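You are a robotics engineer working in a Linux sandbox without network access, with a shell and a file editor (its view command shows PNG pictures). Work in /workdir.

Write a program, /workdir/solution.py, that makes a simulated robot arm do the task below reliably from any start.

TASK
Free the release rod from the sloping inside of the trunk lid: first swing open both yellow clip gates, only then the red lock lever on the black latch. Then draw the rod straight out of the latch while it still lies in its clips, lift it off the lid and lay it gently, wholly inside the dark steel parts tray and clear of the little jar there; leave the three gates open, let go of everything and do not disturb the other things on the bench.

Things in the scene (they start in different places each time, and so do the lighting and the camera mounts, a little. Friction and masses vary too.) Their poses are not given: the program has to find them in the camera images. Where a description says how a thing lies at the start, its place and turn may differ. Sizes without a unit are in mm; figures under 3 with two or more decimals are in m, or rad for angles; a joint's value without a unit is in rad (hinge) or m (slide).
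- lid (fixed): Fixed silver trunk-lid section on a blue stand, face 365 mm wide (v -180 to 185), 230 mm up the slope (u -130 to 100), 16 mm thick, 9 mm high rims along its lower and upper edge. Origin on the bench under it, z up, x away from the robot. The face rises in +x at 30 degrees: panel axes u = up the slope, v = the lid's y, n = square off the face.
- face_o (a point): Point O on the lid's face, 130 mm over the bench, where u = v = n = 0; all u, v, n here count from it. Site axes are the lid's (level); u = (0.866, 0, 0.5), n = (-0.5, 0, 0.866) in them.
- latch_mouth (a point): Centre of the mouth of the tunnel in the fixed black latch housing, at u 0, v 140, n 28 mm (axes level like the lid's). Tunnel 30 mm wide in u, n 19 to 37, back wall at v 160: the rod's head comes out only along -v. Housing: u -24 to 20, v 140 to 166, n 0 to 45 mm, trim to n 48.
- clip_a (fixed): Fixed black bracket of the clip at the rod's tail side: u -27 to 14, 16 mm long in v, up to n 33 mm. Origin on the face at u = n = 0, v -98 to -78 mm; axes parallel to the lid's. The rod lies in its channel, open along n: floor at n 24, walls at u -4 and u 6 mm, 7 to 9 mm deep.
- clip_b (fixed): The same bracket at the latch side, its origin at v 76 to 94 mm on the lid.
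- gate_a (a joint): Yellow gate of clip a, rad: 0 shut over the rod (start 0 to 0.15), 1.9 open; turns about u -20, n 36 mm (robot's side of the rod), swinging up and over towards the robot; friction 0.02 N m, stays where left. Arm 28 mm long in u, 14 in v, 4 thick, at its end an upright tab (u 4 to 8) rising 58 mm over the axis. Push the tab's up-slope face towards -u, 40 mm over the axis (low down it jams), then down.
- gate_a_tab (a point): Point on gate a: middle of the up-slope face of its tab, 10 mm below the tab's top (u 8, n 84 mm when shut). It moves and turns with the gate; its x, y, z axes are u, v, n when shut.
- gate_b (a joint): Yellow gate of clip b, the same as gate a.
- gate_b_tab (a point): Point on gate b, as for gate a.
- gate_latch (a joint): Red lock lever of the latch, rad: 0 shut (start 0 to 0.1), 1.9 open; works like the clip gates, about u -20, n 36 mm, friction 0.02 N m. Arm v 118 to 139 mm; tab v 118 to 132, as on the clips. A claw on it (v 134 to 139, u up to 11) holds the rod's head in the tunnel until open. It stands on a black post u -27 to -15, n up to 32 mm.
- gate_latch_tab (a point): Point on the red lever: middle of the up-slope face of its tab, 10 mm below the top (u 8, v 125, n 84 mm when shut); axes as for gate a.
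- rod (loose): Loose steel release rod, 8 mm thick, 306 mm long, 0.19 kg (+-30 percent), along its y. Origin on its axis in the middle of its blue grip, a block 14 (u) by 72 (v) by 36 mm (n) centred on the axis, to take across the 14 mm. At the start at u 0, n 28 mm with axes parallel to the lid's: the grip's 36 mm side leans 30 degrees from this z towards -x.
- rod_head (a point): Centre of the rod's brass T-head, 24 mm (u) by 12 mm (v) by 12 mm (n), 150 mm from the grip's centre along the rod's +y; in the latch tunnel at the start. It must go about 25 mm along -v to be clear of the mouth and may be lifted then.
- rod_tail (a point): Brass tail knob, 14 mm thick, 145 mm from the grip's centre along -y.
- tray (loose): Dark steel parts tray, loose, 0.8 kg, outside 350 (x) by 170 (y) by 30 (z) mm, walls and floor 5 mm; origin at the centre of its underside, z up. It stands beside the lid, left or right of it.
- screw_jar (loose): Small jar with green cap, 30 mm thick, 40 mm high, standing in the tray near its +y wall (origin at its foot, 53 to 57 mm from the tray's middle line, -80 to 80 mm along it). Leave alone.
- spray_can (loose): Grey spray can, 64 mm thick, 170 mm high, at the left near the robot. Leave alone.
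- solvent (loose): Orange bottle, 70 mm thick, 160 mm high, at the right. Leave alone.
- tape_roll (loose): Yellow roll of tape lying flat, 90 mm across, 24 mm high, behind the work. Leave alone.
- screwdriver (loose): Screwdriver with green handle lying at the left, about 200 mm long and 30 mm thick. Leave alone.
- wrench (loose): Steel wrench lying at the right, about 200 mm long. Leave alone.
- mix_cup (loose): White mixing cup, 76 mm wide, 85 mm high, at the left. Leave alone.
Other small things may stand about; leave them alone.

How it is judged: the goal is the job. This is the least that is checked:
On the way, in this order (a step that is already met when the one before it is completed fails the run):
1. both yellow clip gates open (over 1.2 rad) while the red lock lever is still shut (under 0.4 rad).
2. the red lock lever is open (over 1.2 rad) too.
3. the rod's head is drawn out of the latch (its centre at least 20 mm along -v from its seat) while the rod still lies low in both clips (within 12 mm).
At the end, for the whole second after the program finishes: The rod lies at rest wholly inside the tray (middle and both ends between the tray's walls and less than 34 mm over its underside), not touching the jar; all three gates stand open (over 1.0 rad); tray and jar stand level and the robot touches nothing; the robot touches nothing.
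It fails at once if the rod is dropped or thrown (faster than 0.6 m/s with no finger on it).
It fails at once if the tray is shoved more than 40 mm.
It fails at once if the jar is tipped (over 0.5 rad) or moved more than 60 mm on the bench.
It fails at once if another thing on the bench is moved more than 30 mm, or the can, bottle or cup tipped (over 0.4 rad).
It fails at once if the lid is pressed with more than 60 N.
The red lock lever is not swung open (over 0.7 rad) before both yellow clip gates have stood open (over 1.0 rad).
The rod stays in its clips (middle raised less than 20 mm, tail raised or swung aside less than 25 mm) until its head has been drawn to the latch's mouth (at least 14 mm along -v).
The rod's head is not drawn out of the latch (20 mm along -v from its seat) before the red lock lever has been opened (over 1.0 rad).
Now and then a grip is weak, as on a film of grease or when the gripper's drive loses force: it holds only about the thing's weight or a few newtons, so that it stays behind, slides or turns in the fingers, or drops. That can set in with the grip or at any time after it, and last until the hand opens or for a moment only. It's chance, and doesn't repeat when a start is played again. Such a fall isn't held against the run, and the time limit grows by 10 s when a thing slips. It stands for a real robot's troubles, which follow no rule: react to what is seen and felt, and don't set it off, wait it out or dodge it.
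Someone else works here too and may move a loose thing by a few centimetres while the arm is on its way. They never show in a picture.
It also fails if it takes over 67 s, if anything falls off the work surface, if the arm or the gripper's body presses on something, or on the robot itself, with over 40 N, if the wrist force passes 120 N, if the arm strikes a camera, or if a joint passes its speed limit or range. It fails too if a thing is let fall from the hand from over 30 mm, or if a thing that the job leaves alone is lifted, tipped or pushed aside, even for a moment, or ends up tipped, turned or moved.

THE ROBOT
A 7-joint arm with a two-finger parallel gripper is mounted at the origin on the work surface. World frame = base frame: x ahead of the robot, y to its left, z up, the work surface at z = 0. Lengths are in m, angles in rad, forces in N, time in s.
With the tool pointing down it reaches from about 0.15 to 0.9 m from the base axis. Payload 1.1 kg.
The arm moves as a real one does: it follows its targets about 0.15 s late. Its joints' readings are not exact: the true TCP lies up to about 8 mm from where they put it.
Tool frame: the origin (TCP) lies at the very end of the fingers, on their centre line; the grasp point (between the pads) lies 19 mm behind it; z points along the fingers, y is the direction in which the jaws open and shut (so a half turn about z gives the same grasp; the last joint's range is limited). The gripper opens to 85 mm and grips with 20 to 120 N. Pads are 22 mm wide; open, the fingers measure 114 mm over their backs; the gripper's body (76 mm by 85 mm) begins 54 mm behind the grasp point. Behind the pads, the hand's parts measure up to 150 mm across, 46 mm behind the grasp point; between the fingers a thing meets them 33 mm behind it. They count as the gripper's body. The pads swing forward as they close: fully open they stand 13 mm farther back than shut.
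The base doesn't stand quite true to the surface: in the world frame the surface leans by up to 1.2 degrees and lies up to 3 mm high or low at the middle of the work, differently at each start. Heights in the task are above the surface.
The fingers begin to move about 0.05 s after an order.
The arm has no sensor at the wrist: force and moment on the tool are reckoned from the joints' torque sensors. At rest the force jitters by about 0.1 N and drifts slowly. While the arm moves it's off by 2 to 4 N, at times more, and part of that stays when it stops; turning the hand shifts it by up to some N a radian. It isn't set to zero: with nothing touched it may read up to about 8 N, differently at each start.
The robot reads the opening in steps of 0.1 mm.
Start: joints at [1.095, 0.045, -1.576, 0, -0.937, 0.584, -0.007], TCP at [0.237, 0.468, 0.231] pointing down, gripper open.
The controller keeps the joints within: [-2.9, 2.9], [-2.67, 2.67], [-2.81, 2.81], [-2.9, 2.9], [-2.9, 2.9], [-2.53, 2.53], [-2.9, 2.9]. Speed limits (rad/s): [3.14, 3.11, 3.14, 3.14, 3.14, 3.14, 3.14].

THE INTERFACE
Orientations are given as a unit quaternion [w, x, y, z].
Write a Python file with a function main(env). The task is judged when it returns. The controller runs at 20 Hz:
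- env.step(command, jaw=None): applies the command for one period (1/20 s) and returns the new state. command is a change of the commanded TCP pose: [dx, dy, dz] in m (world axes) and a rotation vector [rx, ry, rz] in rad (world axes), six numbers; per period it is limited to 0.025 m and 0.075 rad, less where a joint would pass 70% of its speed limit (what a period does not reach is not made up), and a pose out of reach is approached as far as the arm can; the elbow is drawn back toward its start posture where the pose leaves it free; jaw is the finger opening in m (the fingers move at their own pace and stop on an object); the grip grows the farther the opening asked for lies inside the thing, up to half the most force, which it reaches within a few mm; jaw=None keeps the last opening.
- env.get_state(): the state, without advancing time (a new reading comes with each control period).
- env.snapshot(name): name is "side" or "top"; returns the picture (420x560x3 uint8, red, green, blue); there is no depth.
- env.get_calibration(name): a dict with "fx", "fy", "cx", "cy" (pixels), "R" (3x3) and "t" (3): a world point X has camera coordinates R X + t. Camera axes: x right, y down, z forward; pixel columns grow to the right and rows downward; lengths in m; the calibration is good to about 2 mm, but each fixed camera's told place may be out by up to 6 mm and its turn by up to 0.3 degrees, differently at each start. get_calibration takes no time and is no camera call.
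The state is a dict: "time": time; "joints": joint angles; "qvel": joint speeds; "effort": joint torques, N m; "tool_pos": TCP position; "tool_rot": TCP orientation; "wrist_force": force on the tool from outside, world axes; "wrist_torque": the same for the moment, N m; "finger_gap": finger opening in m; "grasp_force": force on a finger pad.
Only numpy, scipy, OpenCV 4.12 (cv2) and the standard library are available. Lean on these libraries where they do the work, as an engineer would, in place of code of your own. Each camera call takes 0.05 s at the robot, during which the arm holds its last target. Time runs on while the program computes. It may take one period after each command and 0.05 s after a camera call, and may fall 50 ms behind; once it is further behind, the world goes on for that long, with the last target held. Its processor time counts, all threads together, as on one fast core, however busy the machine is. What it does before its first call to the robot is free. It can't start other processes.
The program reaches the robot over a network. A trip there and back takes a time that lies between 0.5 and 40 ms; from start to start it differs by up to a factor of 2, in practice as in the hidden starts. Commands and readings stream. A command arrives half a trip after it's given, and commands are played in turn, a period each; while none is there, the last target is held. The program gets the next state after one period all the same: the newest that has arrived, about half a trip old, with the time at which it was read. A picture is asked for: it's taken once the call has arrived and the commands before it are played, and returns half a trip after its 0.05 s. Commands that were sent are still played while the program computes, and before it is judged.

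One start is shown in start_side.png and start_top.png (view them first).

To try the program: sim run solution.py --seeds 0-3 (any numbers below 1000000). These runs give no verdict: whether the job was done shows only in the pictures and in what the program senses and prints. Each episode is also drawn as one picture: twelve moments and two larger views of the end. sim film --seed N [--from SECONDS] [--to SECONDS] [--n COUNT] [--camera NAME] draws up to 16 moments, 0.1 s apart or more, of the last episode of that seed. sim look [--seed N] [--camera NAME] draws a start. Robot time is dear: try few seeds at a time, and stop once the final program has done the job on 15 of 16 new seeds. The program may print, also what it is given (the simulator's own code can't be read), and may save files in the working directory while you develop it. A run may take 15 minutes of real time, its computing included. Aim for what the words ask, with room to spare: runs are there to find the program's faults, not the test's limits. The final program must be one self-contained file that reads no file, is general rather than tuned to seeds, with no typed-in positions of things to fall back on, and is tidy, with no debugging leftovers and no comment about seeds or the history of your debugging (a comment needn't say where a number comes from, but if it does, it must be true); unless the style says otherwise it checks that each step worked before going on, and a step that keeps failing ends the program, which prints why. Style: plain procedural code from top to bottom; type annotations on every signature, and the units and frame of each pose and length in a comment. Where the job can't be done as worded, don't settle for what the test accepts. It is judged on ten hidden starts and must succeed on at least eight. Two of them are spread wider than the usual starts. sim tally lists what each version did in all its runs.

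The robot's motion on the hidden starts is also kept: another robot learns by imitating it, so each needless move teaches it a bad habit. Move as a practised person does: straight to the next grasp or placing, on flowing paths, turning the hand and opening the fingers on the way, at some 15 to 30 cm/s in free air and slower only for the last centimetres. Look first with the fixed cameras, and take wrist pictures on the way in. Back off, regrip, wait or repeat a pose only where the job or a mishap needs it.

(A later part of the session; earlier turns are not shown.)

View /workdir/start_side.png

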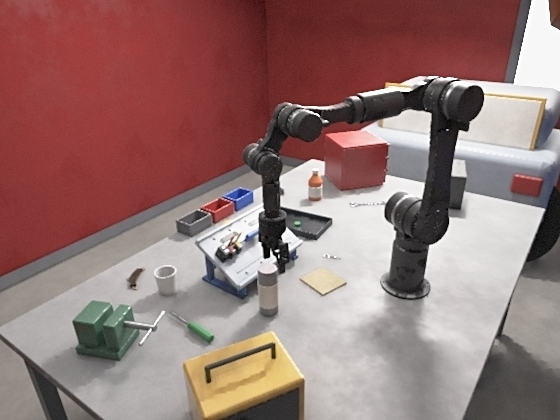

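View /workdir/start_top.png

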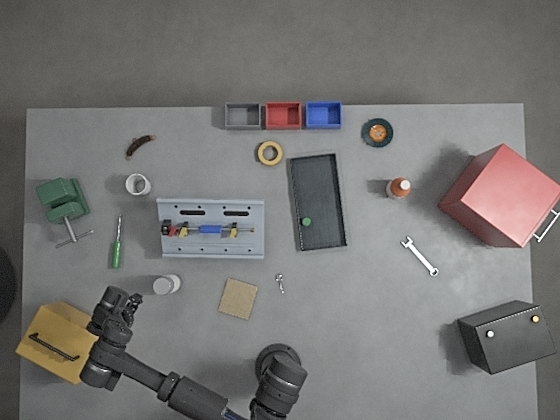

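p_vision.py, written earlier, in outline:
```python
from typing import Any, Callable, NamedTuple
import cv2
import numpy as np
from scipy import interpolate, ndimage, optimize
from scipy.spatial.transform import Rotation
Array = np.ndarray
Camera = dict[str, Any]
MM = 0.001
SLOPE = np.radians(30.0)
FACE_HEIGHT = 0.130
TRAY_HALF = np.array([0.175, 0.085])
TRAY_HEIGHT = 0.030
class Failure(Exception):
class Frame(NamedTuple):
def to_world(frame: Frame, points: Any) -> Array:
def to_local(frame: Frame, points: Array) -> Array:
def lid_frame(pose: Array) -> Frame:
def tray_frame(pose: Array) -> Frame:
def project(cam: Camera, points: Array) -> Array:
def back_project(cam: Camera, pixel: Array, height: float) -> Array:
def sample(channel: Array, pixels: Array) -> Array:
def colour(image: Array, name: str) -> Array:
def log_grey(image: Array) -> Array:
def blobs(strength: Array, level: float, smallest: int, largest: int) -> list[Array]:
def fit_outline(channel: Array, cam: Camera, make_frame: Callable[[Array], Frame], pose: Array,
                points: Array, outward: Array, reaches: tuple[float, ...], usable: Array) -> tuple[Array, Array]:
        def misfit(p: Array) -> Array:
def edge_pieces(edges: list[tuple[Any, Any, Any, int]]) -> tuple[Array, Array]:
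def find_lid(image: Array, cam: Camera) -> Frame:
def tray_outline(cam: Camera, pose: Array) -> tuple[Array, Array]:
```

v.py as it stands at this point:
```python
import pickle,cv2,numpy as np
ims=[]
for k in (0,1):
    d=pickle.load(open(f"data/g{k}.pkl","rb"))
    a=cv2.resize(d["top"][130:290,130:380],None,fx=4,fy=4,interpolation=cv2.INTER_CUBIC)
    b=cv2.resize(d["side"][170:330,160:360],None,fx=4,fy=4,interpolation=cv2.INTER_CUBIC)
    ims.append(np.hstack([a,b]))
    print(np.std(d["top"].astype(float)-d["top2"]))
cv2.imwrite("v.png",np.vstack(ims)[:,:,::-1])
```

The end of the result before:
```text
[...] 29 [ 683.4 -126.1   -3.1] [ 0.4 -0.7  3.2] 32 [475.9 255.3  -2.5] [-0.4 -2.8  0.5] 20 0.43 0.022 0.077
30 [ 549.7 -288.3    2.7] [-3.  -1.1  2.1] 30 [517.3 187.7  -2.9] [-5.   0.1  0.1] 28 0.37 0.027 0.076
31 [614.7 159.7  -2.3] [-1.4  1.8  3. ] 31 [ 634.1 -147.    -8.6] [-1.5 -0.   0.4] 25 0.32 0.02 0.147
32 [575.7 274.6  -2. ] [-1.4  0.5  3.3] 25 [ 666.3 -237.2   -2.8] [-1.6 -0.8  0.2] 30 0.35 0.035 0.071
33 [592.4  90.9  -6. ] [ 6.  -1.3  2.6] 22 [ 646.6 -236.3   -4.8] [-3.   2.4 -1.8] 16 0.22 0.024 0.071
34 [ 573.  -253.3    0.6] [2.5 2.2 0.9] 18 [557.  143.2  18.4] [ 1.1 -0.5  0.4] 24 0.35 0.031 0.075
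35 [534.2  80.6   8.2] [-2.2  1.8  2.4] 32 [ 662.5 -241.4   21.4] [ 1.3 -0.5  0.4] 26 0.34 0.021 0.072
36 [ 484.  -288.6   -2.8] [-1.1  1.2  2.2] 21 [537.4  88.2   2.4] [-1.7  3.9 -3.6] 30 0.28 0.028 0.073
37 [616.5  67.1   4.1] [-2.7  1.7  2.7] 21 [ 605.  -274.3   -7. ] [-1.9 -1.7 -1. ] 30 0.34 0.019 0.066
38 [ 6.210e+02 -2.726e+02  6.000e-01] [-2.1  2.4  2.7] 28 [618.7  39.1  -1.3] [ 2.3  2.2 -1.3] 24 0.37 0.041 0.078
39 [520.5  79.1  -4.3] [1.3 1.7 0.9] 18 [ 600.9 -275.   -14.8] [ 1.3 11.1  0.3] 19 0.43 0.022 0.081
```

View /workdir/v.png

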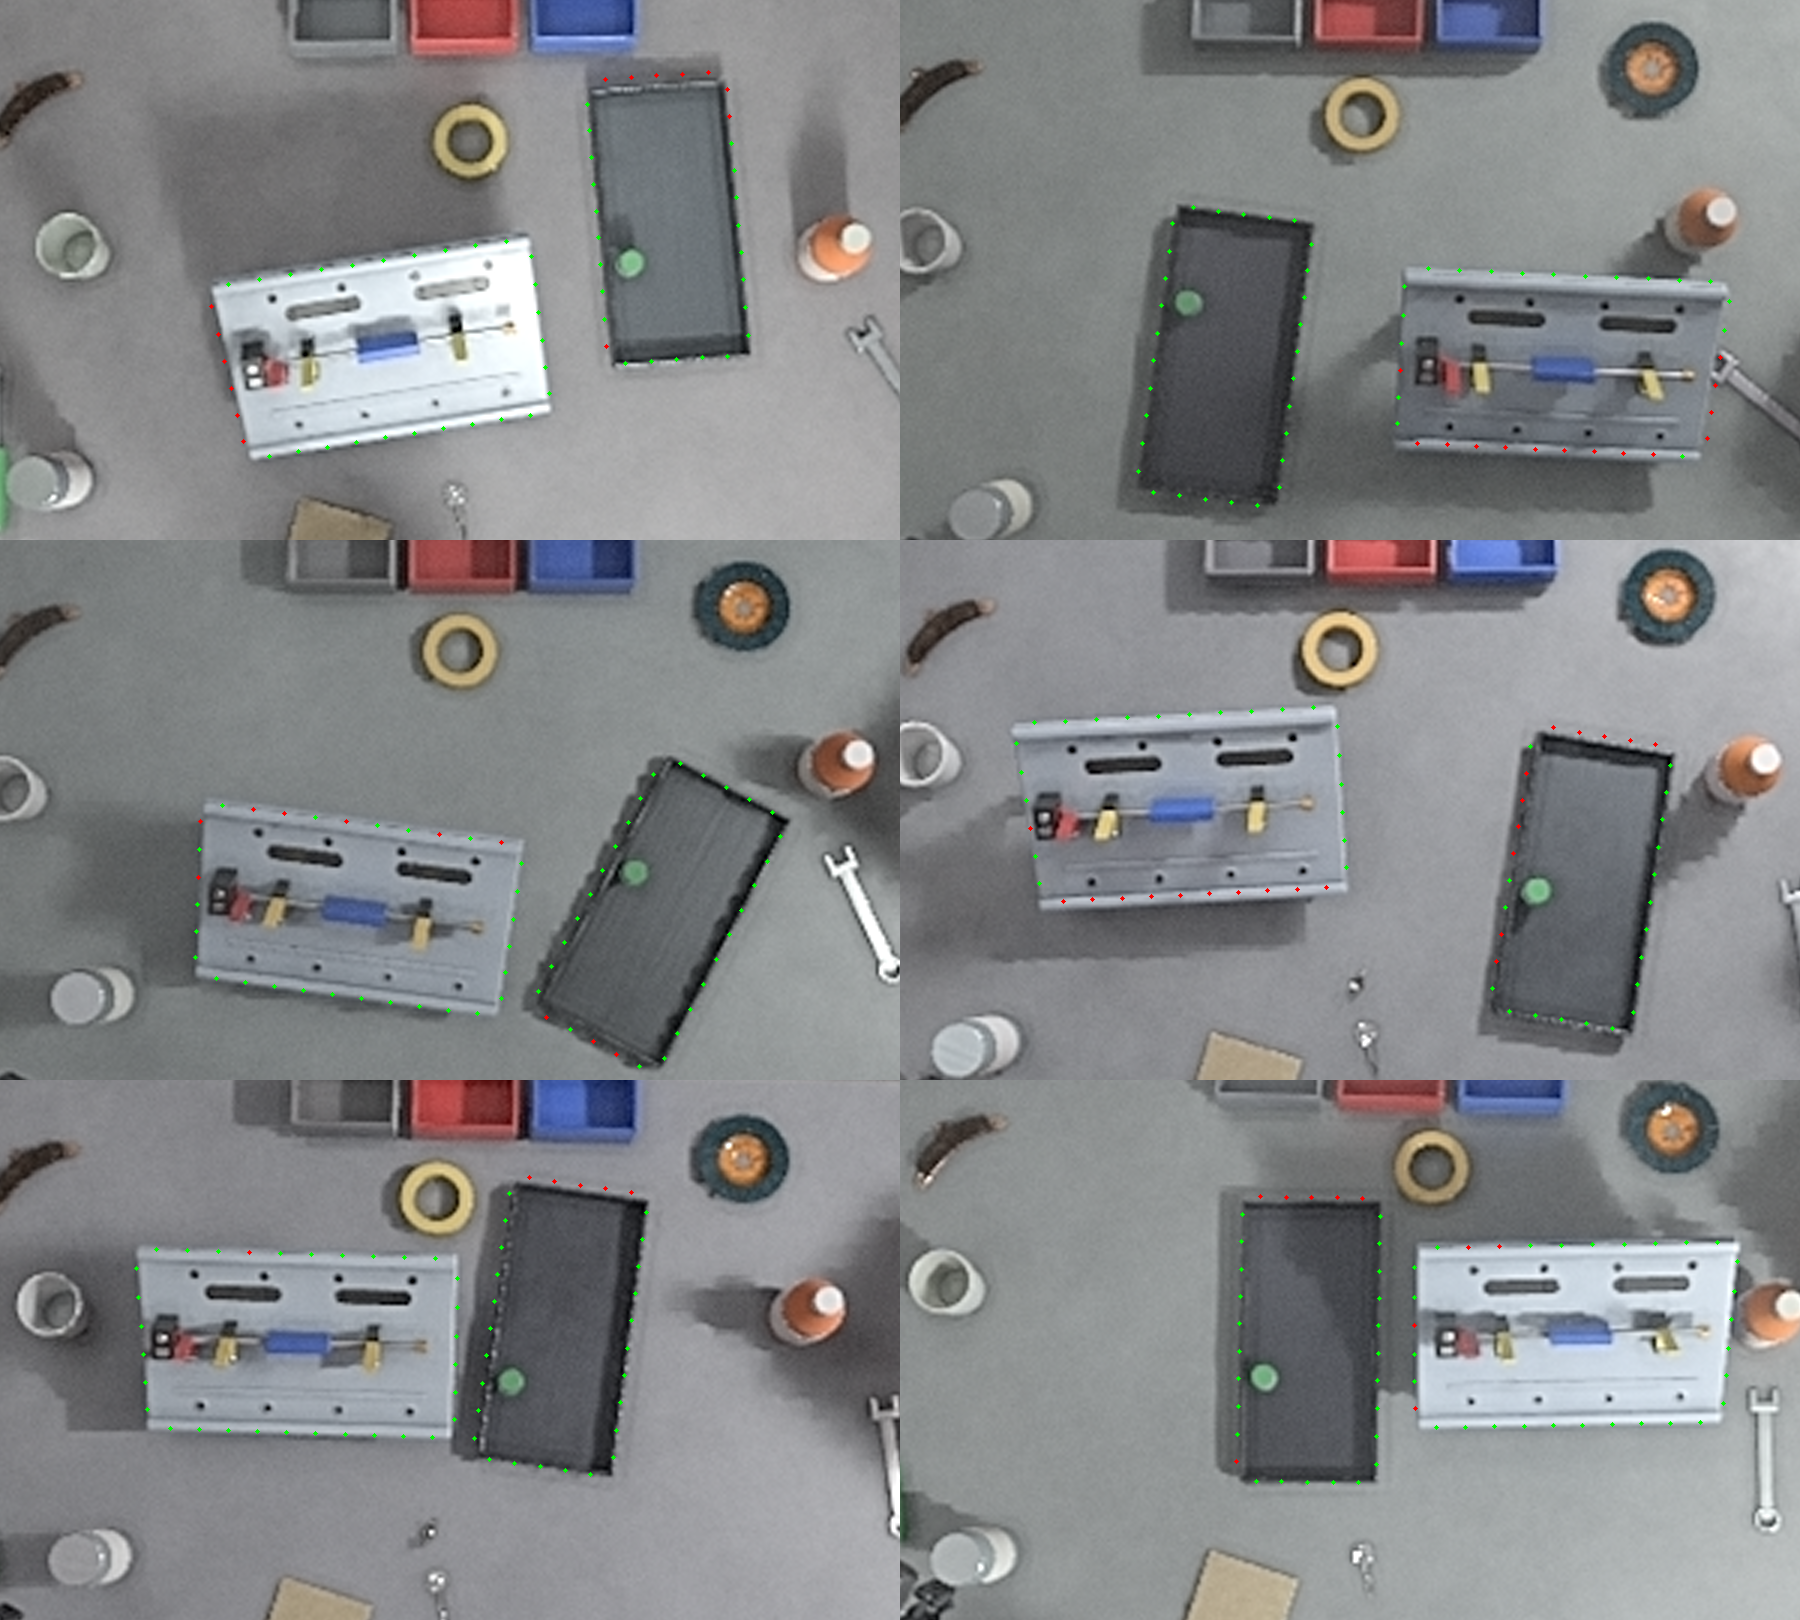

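```bash
cd /workdir; cat > logwrap.py <<'E'

import pickle as _pk, traceback as _tb
class _Env:
    def __init__(s, env): s.e=env; s.log=[]; s.pics=[]
    def step(s, c, jaw=None):
        st=s.e.step(c, jaw); s.log.append((np.array(c,float), jaw, st)); return st
    def get_state(s): return s.e.get_state()
    def get_calibration(s,n): return s.e.get_calibration(n)
    def snapshot(s,n):
        im=s.e.snapshot(n); s.pics.append((n,len(s.log),s.e.get_state(),im)); return im
_main=main
NOTES={}
def main(env):
    e=_Env(env); cal={n:env.get_calibration(n) for n in("top","side")}; s0=env.get_state()
    try: _main(e)
    except Exception: _tb.print_exc()
    key="%05d"%(int(abs(cal["top"]["t"][0])*1e8)%100000)
    print("key",key)
    _pk.dump(dict(log=e.log,pics=e.pics,cal=cal,s0=s0,notes=NOTES),open(f"data/r{key}.pkl","wb"))
E
cat > p_exp.py <<'E'

from dataclasses import dataclass
DT=0.05
@dataclass
class Arm:
    env: Any
    pos: Array
    rot: Rotation
    state: dict

def send(arm,pos,rot,jaw=None):
    arm.state=arm.env.step(np.concatenate([pos-arm.pos,(rot*arm.rot.inv()).as_rotvec()]),jaw)
    arm.pos,arm.rot=pos,rot
def hold(arm,n,jaw=None):
    for _ in range(n): send(arm,arm.pos,arm.rot,jaw)
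def move(arm,legs,jaw=None,blend=5):
    rows,times=[np.concatenate([arm.pos,np.zeros(3)])],[0.0]
    for pos,rot,speed in legs:
        row=np.concatenate([pos,(rot*arm.rot.inv()).as_rotvec()]); d=row-rows[-1]
        times.append(times[-1]+max(np.linalg.norm(d[:3])/speed,np.linalg.norm(d[3:])/1.0,1e-3)); rows.append(row)
    t=np.arange(1-blend,np.ceil(times[-1]/DT)+blend)*DT
    path=np.column_stack([np.convolve(np.interp(t,times,c),np.ones(blend)/blend,"valid") for c in np.array(rows).T])
    r0=arm.rot
    for row in path[1:]: send(arm,row[:3],Rotation.from_rotvec(row[3:])*r0,jaw)
def gp(th,a=28,b=42): return np.array([-20+a*np.cos(th)-b*np.sin(th),36+a*np.sin(th)+b*np.cos(th)])
def main(env):
    cam=env.get_calibration("top"); im=env.snapshot("top"); env.snapshot("side")
    p0,p,good,_=find_lid(im,cam); lid=lid_frame(p); NOTES["lid"]=p
    s=env.get_state(); q=s["tool_rot"]
    arm=Arm(env,s["tool_pos"].copy(),Rotation.from_quat(q[[1,2,3,0]]),s)
    U,V,N=lid.axes.T
    R=Rotation.from_matrix(np.column_stack([V,U,-N]))
    P=lambda u,v,n: to_world(lid,np.array([u,v,n])*MM)
    def pics(): hold(arm,6); env.snapshot("top"); env.snapshot("side")
    def press(d,lim=8,maxd=0.025,sp=0.015):
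        hold(arm,5); f0=arm.state["wrist_force"]; st=arm.pos.copy()
        while np.linalg.norm(arm.pos-st)<maxd and -(arm.state["wrist_force"]-f0)@d<lim: send(arm,arm.pos+d*sp*DT,arm.rot)
        hold(arm,4)
        print("press",(to_local(lid,arm.state["tool_pos"])/MM).round(1),(to_local(lid,arm.pos)/MM).round(1),((arm.state["wrist_force"]-f0)@lid.axes).round(1),arm.state["time"])
    move(arm,[(arm.pos+[0.03,-0.02,0.04],arm.rot,0.2),(P(20,110,135),R,0.25),(P(38,85,110),R,0.15),(P(38,85,78),R,0.1)],jaw=0.0)
    pics()
    for k,v in enumerate((85,-88,125)):
        if k: 
            w=1 if v>pv else -1
            move(arm,[(P(-50,pv,90),R,0.1),(P(-20,pv+w*30,90),R,0.15),(P(38,v-w*70,85),R,0.15),(P(38,v,78),R,0.15)]); pics()
        arc=[gp(t)+[7,0] for t in np.linspace(0,1.4,9)]
        move(arm,[(P(u,v,min(n,80)),R,0.07) for u,n in arc])
        press(-N); env.snapshot("top"); env.snapshot("side"); pv=v
    move(arm,[(P(-50,125,90),R,0.1),(P(0,40,100),R,0.15),(P(0,0,75),R,0.1)],jaw=0.05); pics()
    move(arm,[(P(0,0,22),R,0.06)]); pics()
    f0=arm.state["wrist_force"]
    for g in np.arange(0.045,0.0,-0.002):
        hold(arm,1,g); print(round(g,3),arm.state["finger_gap"],round(arm.state["grasp_force"],1),((arm.state["wrist_force"]-f0)@lid.axes).round(1))
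    pics()
    move(arm,[(P(0,-28,22),R,0.04)]); pics()
    move(arm,[(P(0,-28,70),R,0.06),(P(0,-28,130),R,0.15)]); pics()
    tp,sc=search_tray(im,cam); tr=tray_frame(tp); X,Y,Z=tr.axes.T
    R2=Rotation.from_matrix(np.column_stack([X,-Y,-Z]))
    T=lambda x,y,z: to_world(tr,np.array([x,y,z])*MM)
    move(arm,[(T(-3,-12,260),R2,0.2),(T(-3,-12,70),R2,0.15)]); pics()
    move(arm,[(T(-3,-12,35),R2,0.1)]); press(-Z,5,0.04); pics()
    hold(arm,10,0.04); move(arm,[(T(-3,-12,120),R2,0.15)]); pics()
E
cat p_vision.py p_exp.py logwrap.py > exp.py; time sim run exp.py --seeds 0-1
```

```text
seed 0: ran (37.58 s, 0.06 s of it while the program computed)
  peaks (forces smoothed over 0.04 s; joint_speed as a share of its limit): {'wrist_N': 63.31, 'joint_speed': 0.52}
  printed:
    press [-57.1  86.4  52.4] [-49.6  85.   49.7] [-14.9   3.2  32.6] 7.65
    press [-52.4 -88.3  61.1] [-49.6 -88.   60.2] [-13.4  -5.   11.9] 12.925
    press [-55.9 125.   55.4] [-49.6 125.   54.2] [-12.1  -2.9  32.6] 18.7083
    0.045 0.049996 0.0 [-0.3 -0.1 -0.2]
    0.043 0.048604 0.0 [-0.2 -0.1 -0.3]
    0.041 0.043964 0.0 [-0.3  0.  -0. ]
    0.039 0.041876000000000003 0.0 [-0.1 -0.1 -0.2]
    0.037 0.039788 0.0 [0.  0.3 0.1]
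    0.035 0.037816 0.0 [-0.2  0.2 -0.1]
    0.033 0.035844 0.0 [-0.2  0.3 -0. ]
    0.031 0.033872 0.0 [-0.  0.  0.]
    0.029 0.031784 0.0 [-0.1 -0.1  0.1]
    0.027 0.029812 0.0 [-0.1 -0.1  0. ]
    0.025 0.02784 0.0 [ 0.1 -0.1  0. ]
    0.023 0.025868 0.0 [-0.2 -0.1  0.1]
    0.021 0.023896 0.0 [-0.1 -0.1  0.2]
    0.019 0.021808 0.9 [ 0.5  0.2 -0.6]
    0.017 0.019952 4.0 [ 7.3  1.4 -4.7]
    0.015 0.01798 4.9 [10.4  1.9 -3. ]
    0.013 0.016008 6.4 [13.8  2.5 -1.6]
    0.011 0.014036 7.6 [16.4  3.8 -2.3]
    0.009 0.012876 60.1 [8.6 0.2 0.1]
    0.007 0.012876 59.8 [ 9.4 -0.2  0. ]
    0.005 0.012876 59.8 [ 9.4 -0.4  0.2]
    0.003 0.012876 59.8 [ 9.5 -0.3  0.4]
    0.001 0.012876 59.8 [ 9.3 -0.4  0.2]
    press [ -10.3  429.8 -118.5] [ -12.3  429.4 -121.6] [ 5.   0.2 17.9] 33.9417
    key 71734
seed 1: ran (36.33 s, 0.15 s of it while the program computed)
  peaks (forces smoothed over 0.04 s; joint_speed as a share of its limit): {'wrist_N': 68.61, 'joint_speed': 0.31}
  printed:
    press [-52.2  84.7  51.2] [-49.6  85.   49.7] [-10.4   3.2  36.1] 6.3083
    press [-52.4 -87.1  50.3] [-49.6 -88.   49. ] [-10.2  -3.3  33. ] 12.325
    press [-52.2 124.7  51.2] [-49.6 125.   49.7] [-10.2   2.2  34.3] 18.5417
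    0.045 0.049996 0.0 [0.  0.  0.3]
    0.043 0.04756 0.0 [0.  0.2 0.1]
    0.041 0.0435 0.0 [0.1 0.3 0.3]
    0.039 0.041412 0.0 [0.1 0.2 0.1]
    0.037 0.03944 0.0 [-0.   0.3  0.2]
    0.035 0.037468 0.0 [0.2 0.2 0.2]
    0.033 0.035496 1.7 [ 3.2 -0.4 -0.4]
    0.031 0.033524 0.9 [ 4.8 -0.3  1.7]
    0.029 0.031552 2.3 [6.5 0.2 5.6]
    0.027 0.02958 3.3 [7.7 0.4 7.6]
    0.025 0.027608 4.2 [9.2 0.7 9. ]
    0.023 0.025636 5.0 [10.7  1.1 10.1]
    0.021 0.023548 5.7 [11.8 -0.1 10.7]
    0.019 0.021576 6.4 [12.7 -0.4 11.5]
    0.017 0.019604 7.0 [14.6 -1.   9.8]
    0.015 0.017632000000000002 7.6 [15.8 -1.   8.3]
    0.013 0.01566 8.2 [16.7 -1.5  6.6]
    0.011 0.013688 14.5 [16.5 -2.   7. ]
    0.009 0.01276 59.9 [12.8 -1.4 18.6]
    0.007 0.01276 59.8 [12.7 -1.3 17.4]
    0.005 0.01276 59.9 [12.8 -1.4 17.1]
    0.003 0.01276 59.9 [12.6 -1.3 17.2]
    0.001 0.01276 59.9 [12.8 -1.3 17.3]
    press [  24.9 -374.8 -130.2] [  23.8 -374.9 -131.3] [ 3.6 -0.7  5. ] 32.6667
    key 39755
seed 0 drawn, picture: /workdir/pics/film_4_0.png
seed 1 drawn, picture: /workdir/pics/film_4_1.png
2 run

real	1m13.361s
user	0m0.041s
sys	0m0.018s
```

View /workdir/pics/film_4_0.png

```bash
cd /workdir; cat > v.py <<'E'
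import pickle,sys
from p_vision import *
d=pickle.load(open(f"data/r{sys.argv[1]}.pkl","rb")); name=sys.argv[2]; cam=d["cal"][name]
ims=[]
for n,i,s,im in d["pics"]:
    if n!=name or i==0: continue
    c=project(cam,s["tool_pos"]); x,y=c.round().astype(int)
    pad=cv2.copyMakeBorder(im,100,100,100,100,cv2.BORDER_CONSTANT)
    b=cv2.resize(pad[y+100-55:y+100+55,x+100-60:x+100+60],None,fx=4,fy=4,interpolation=cv2.INTER_CUBIC)
    cv2.circle(b,tuple(((c-[x-60,y-55]+.5)*4).astype(int)),3,(0,255,0),-1); cv2.putText(b,"%.1f"%s["time"],(5,20),0,.7,(255,255,0),2); ims.append(b)
while len(ims)%4: ims.append(ims[0]*0)
cv2.imwrite(f"v_{name}.png",np.vstack([np.hstack(ims[i:i+4]) for i in range(0,len(ims),4)])[:,:,::-1])
E
python3 v.py 71734 top; python3 v.py 71734 side
```

View /workdir/v_top.png

View /workdir/v_side.png

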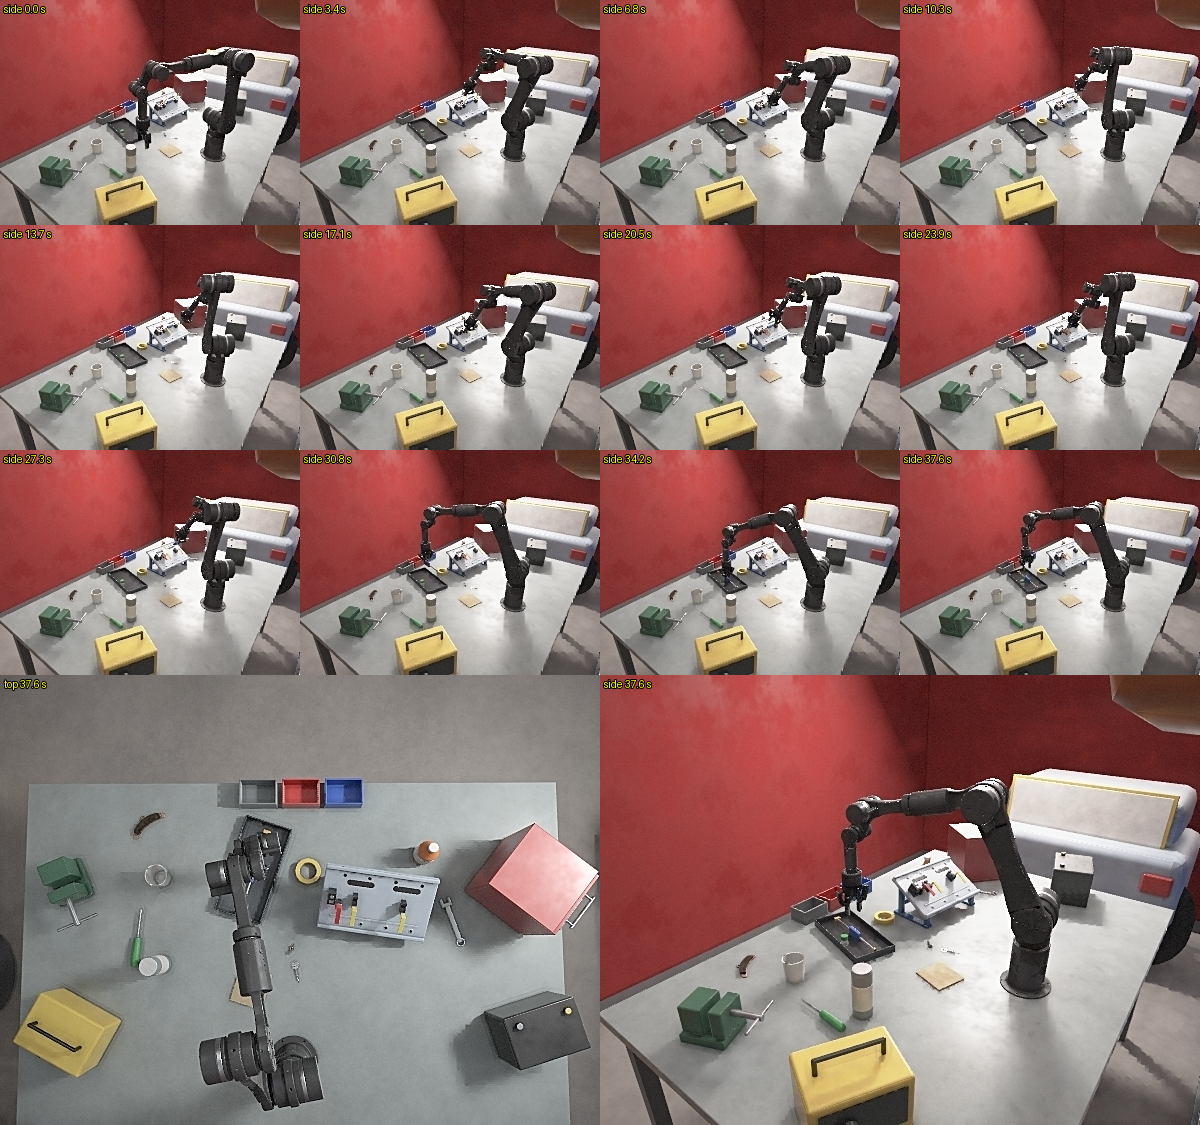

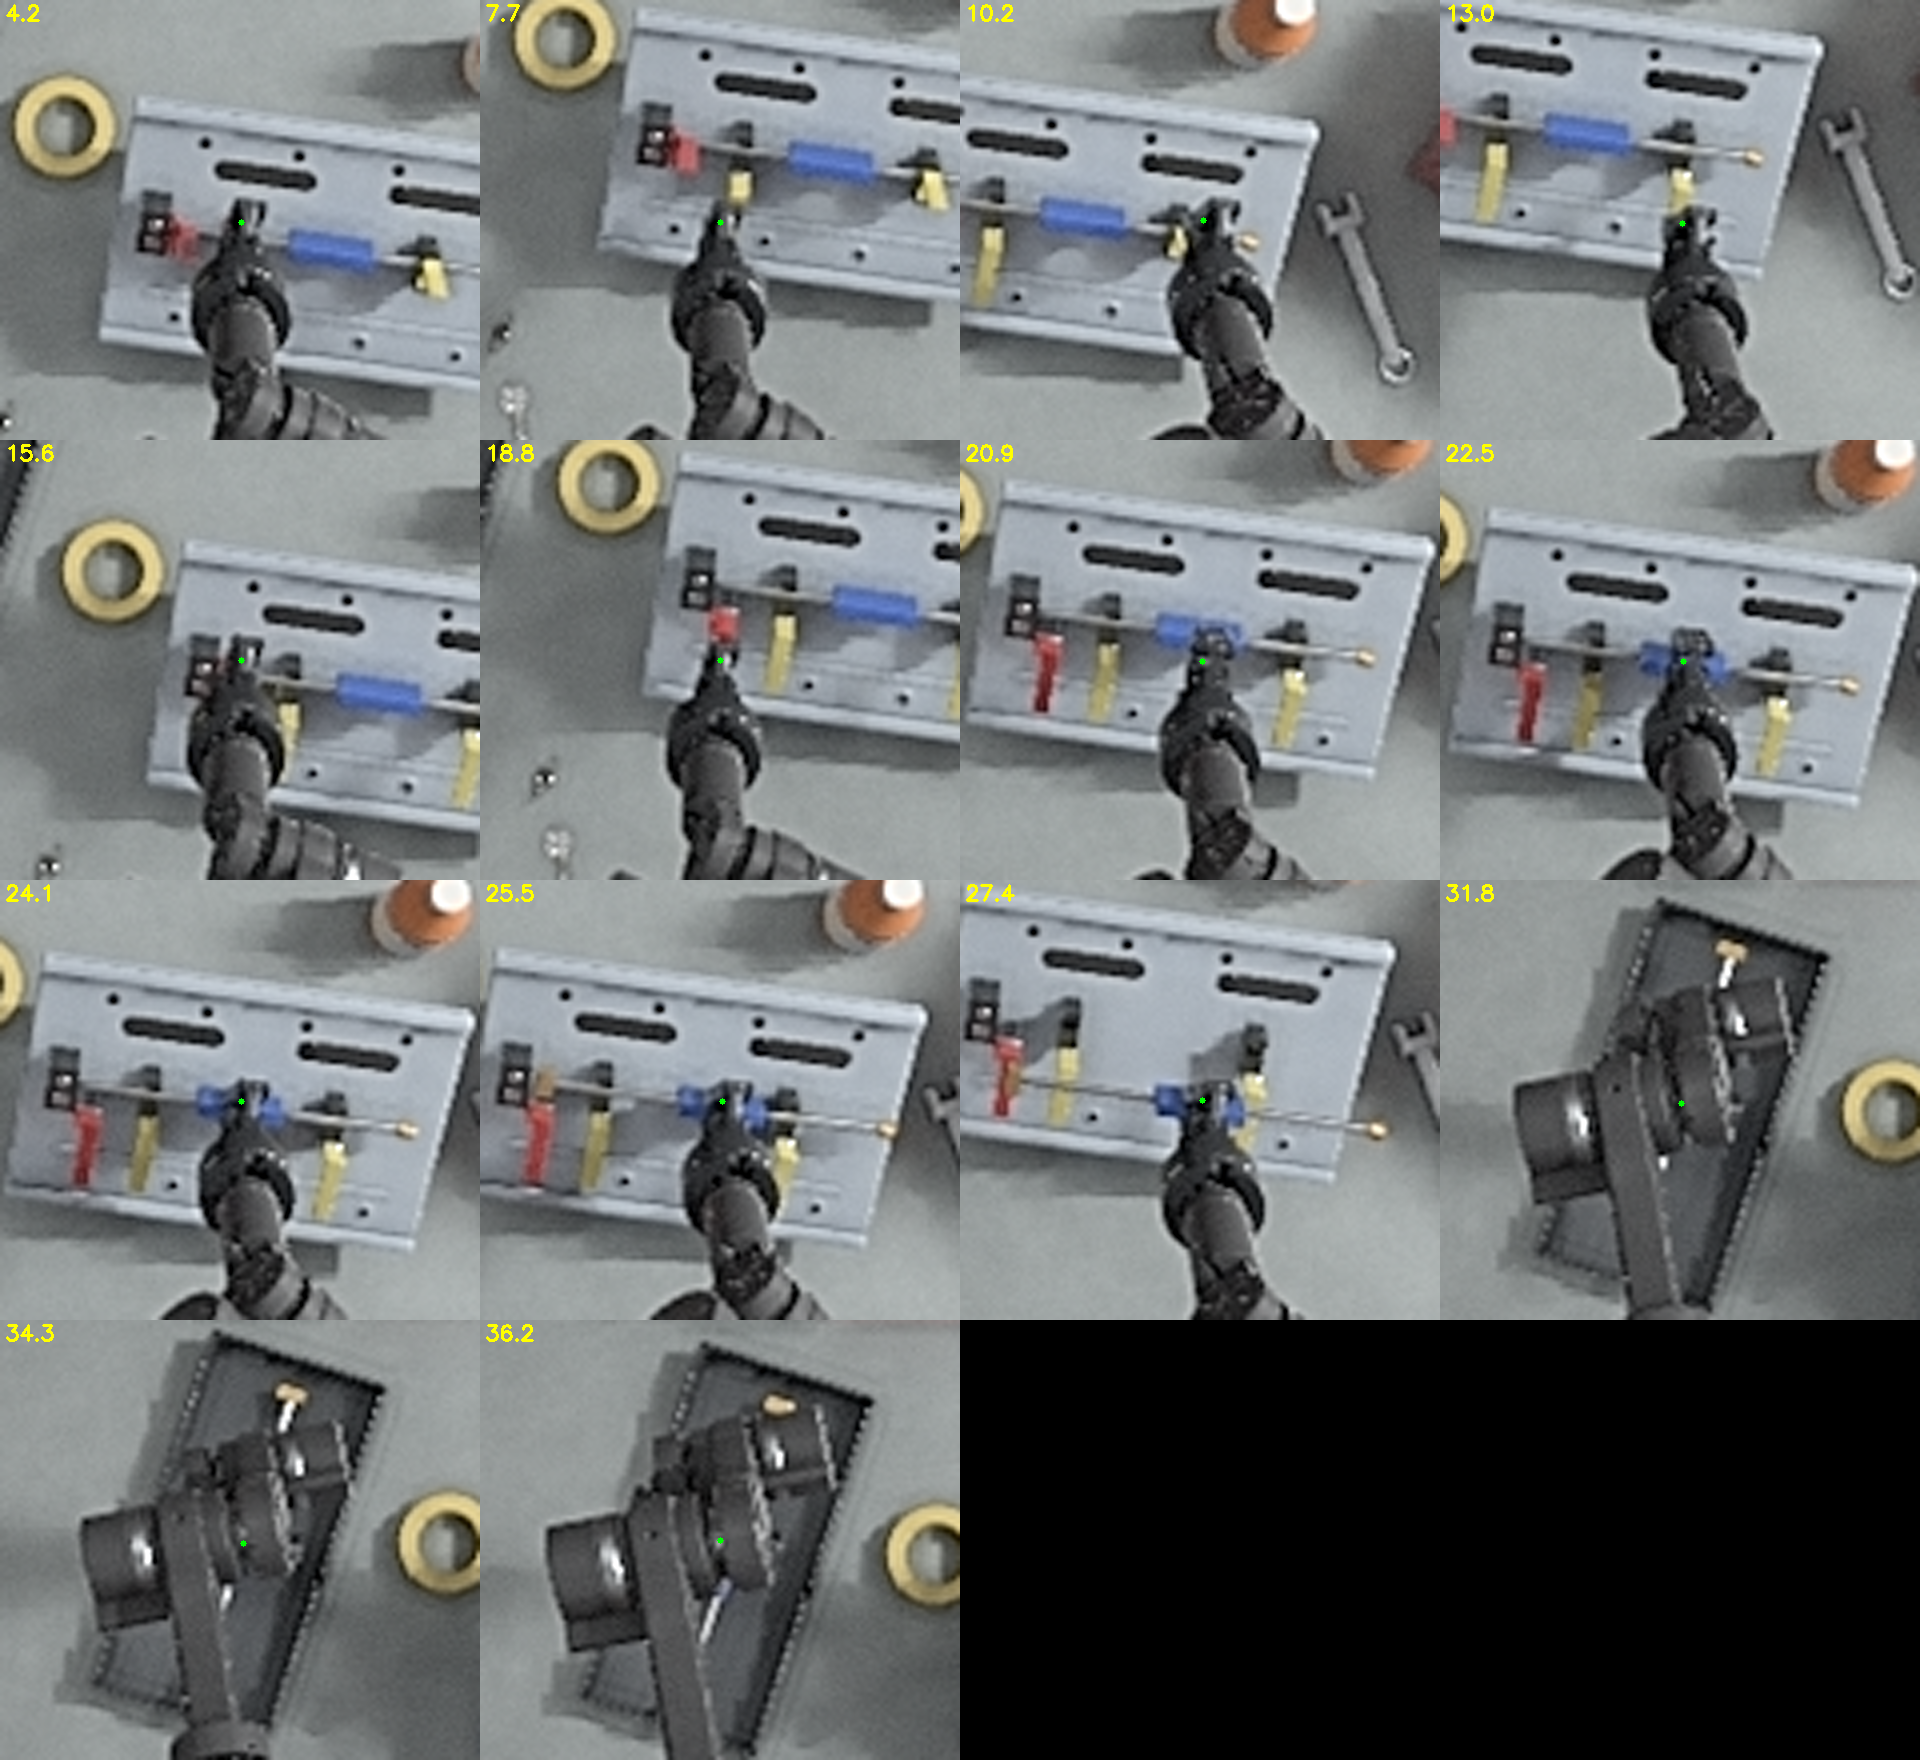

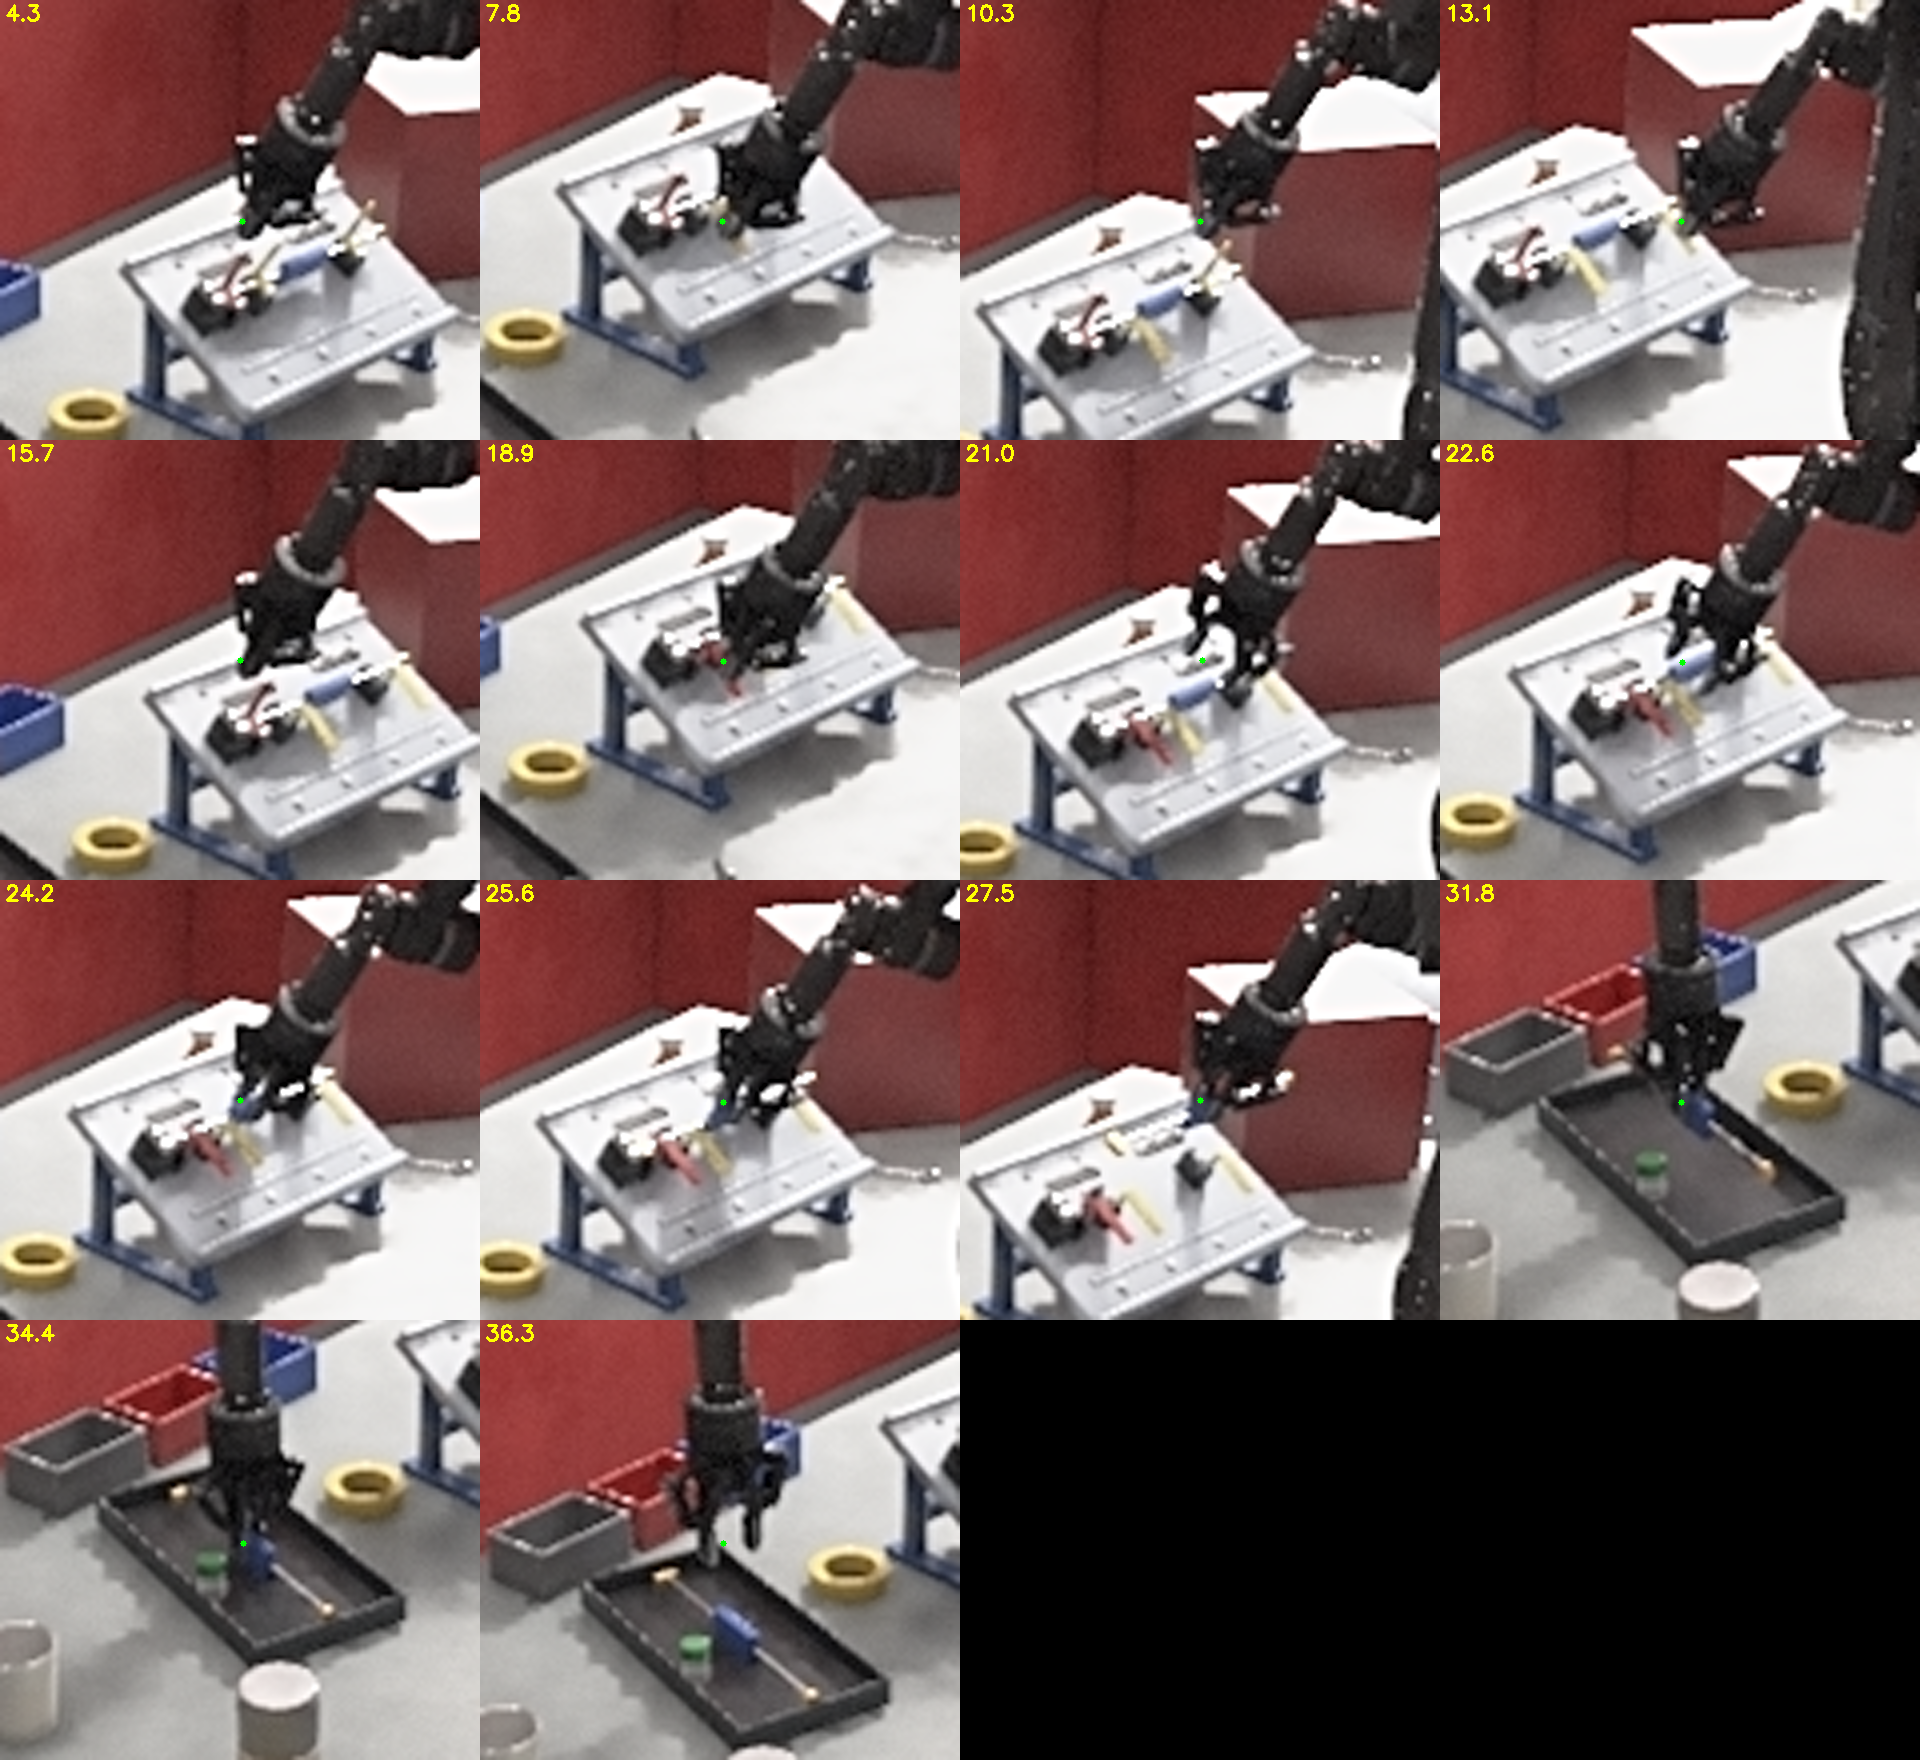

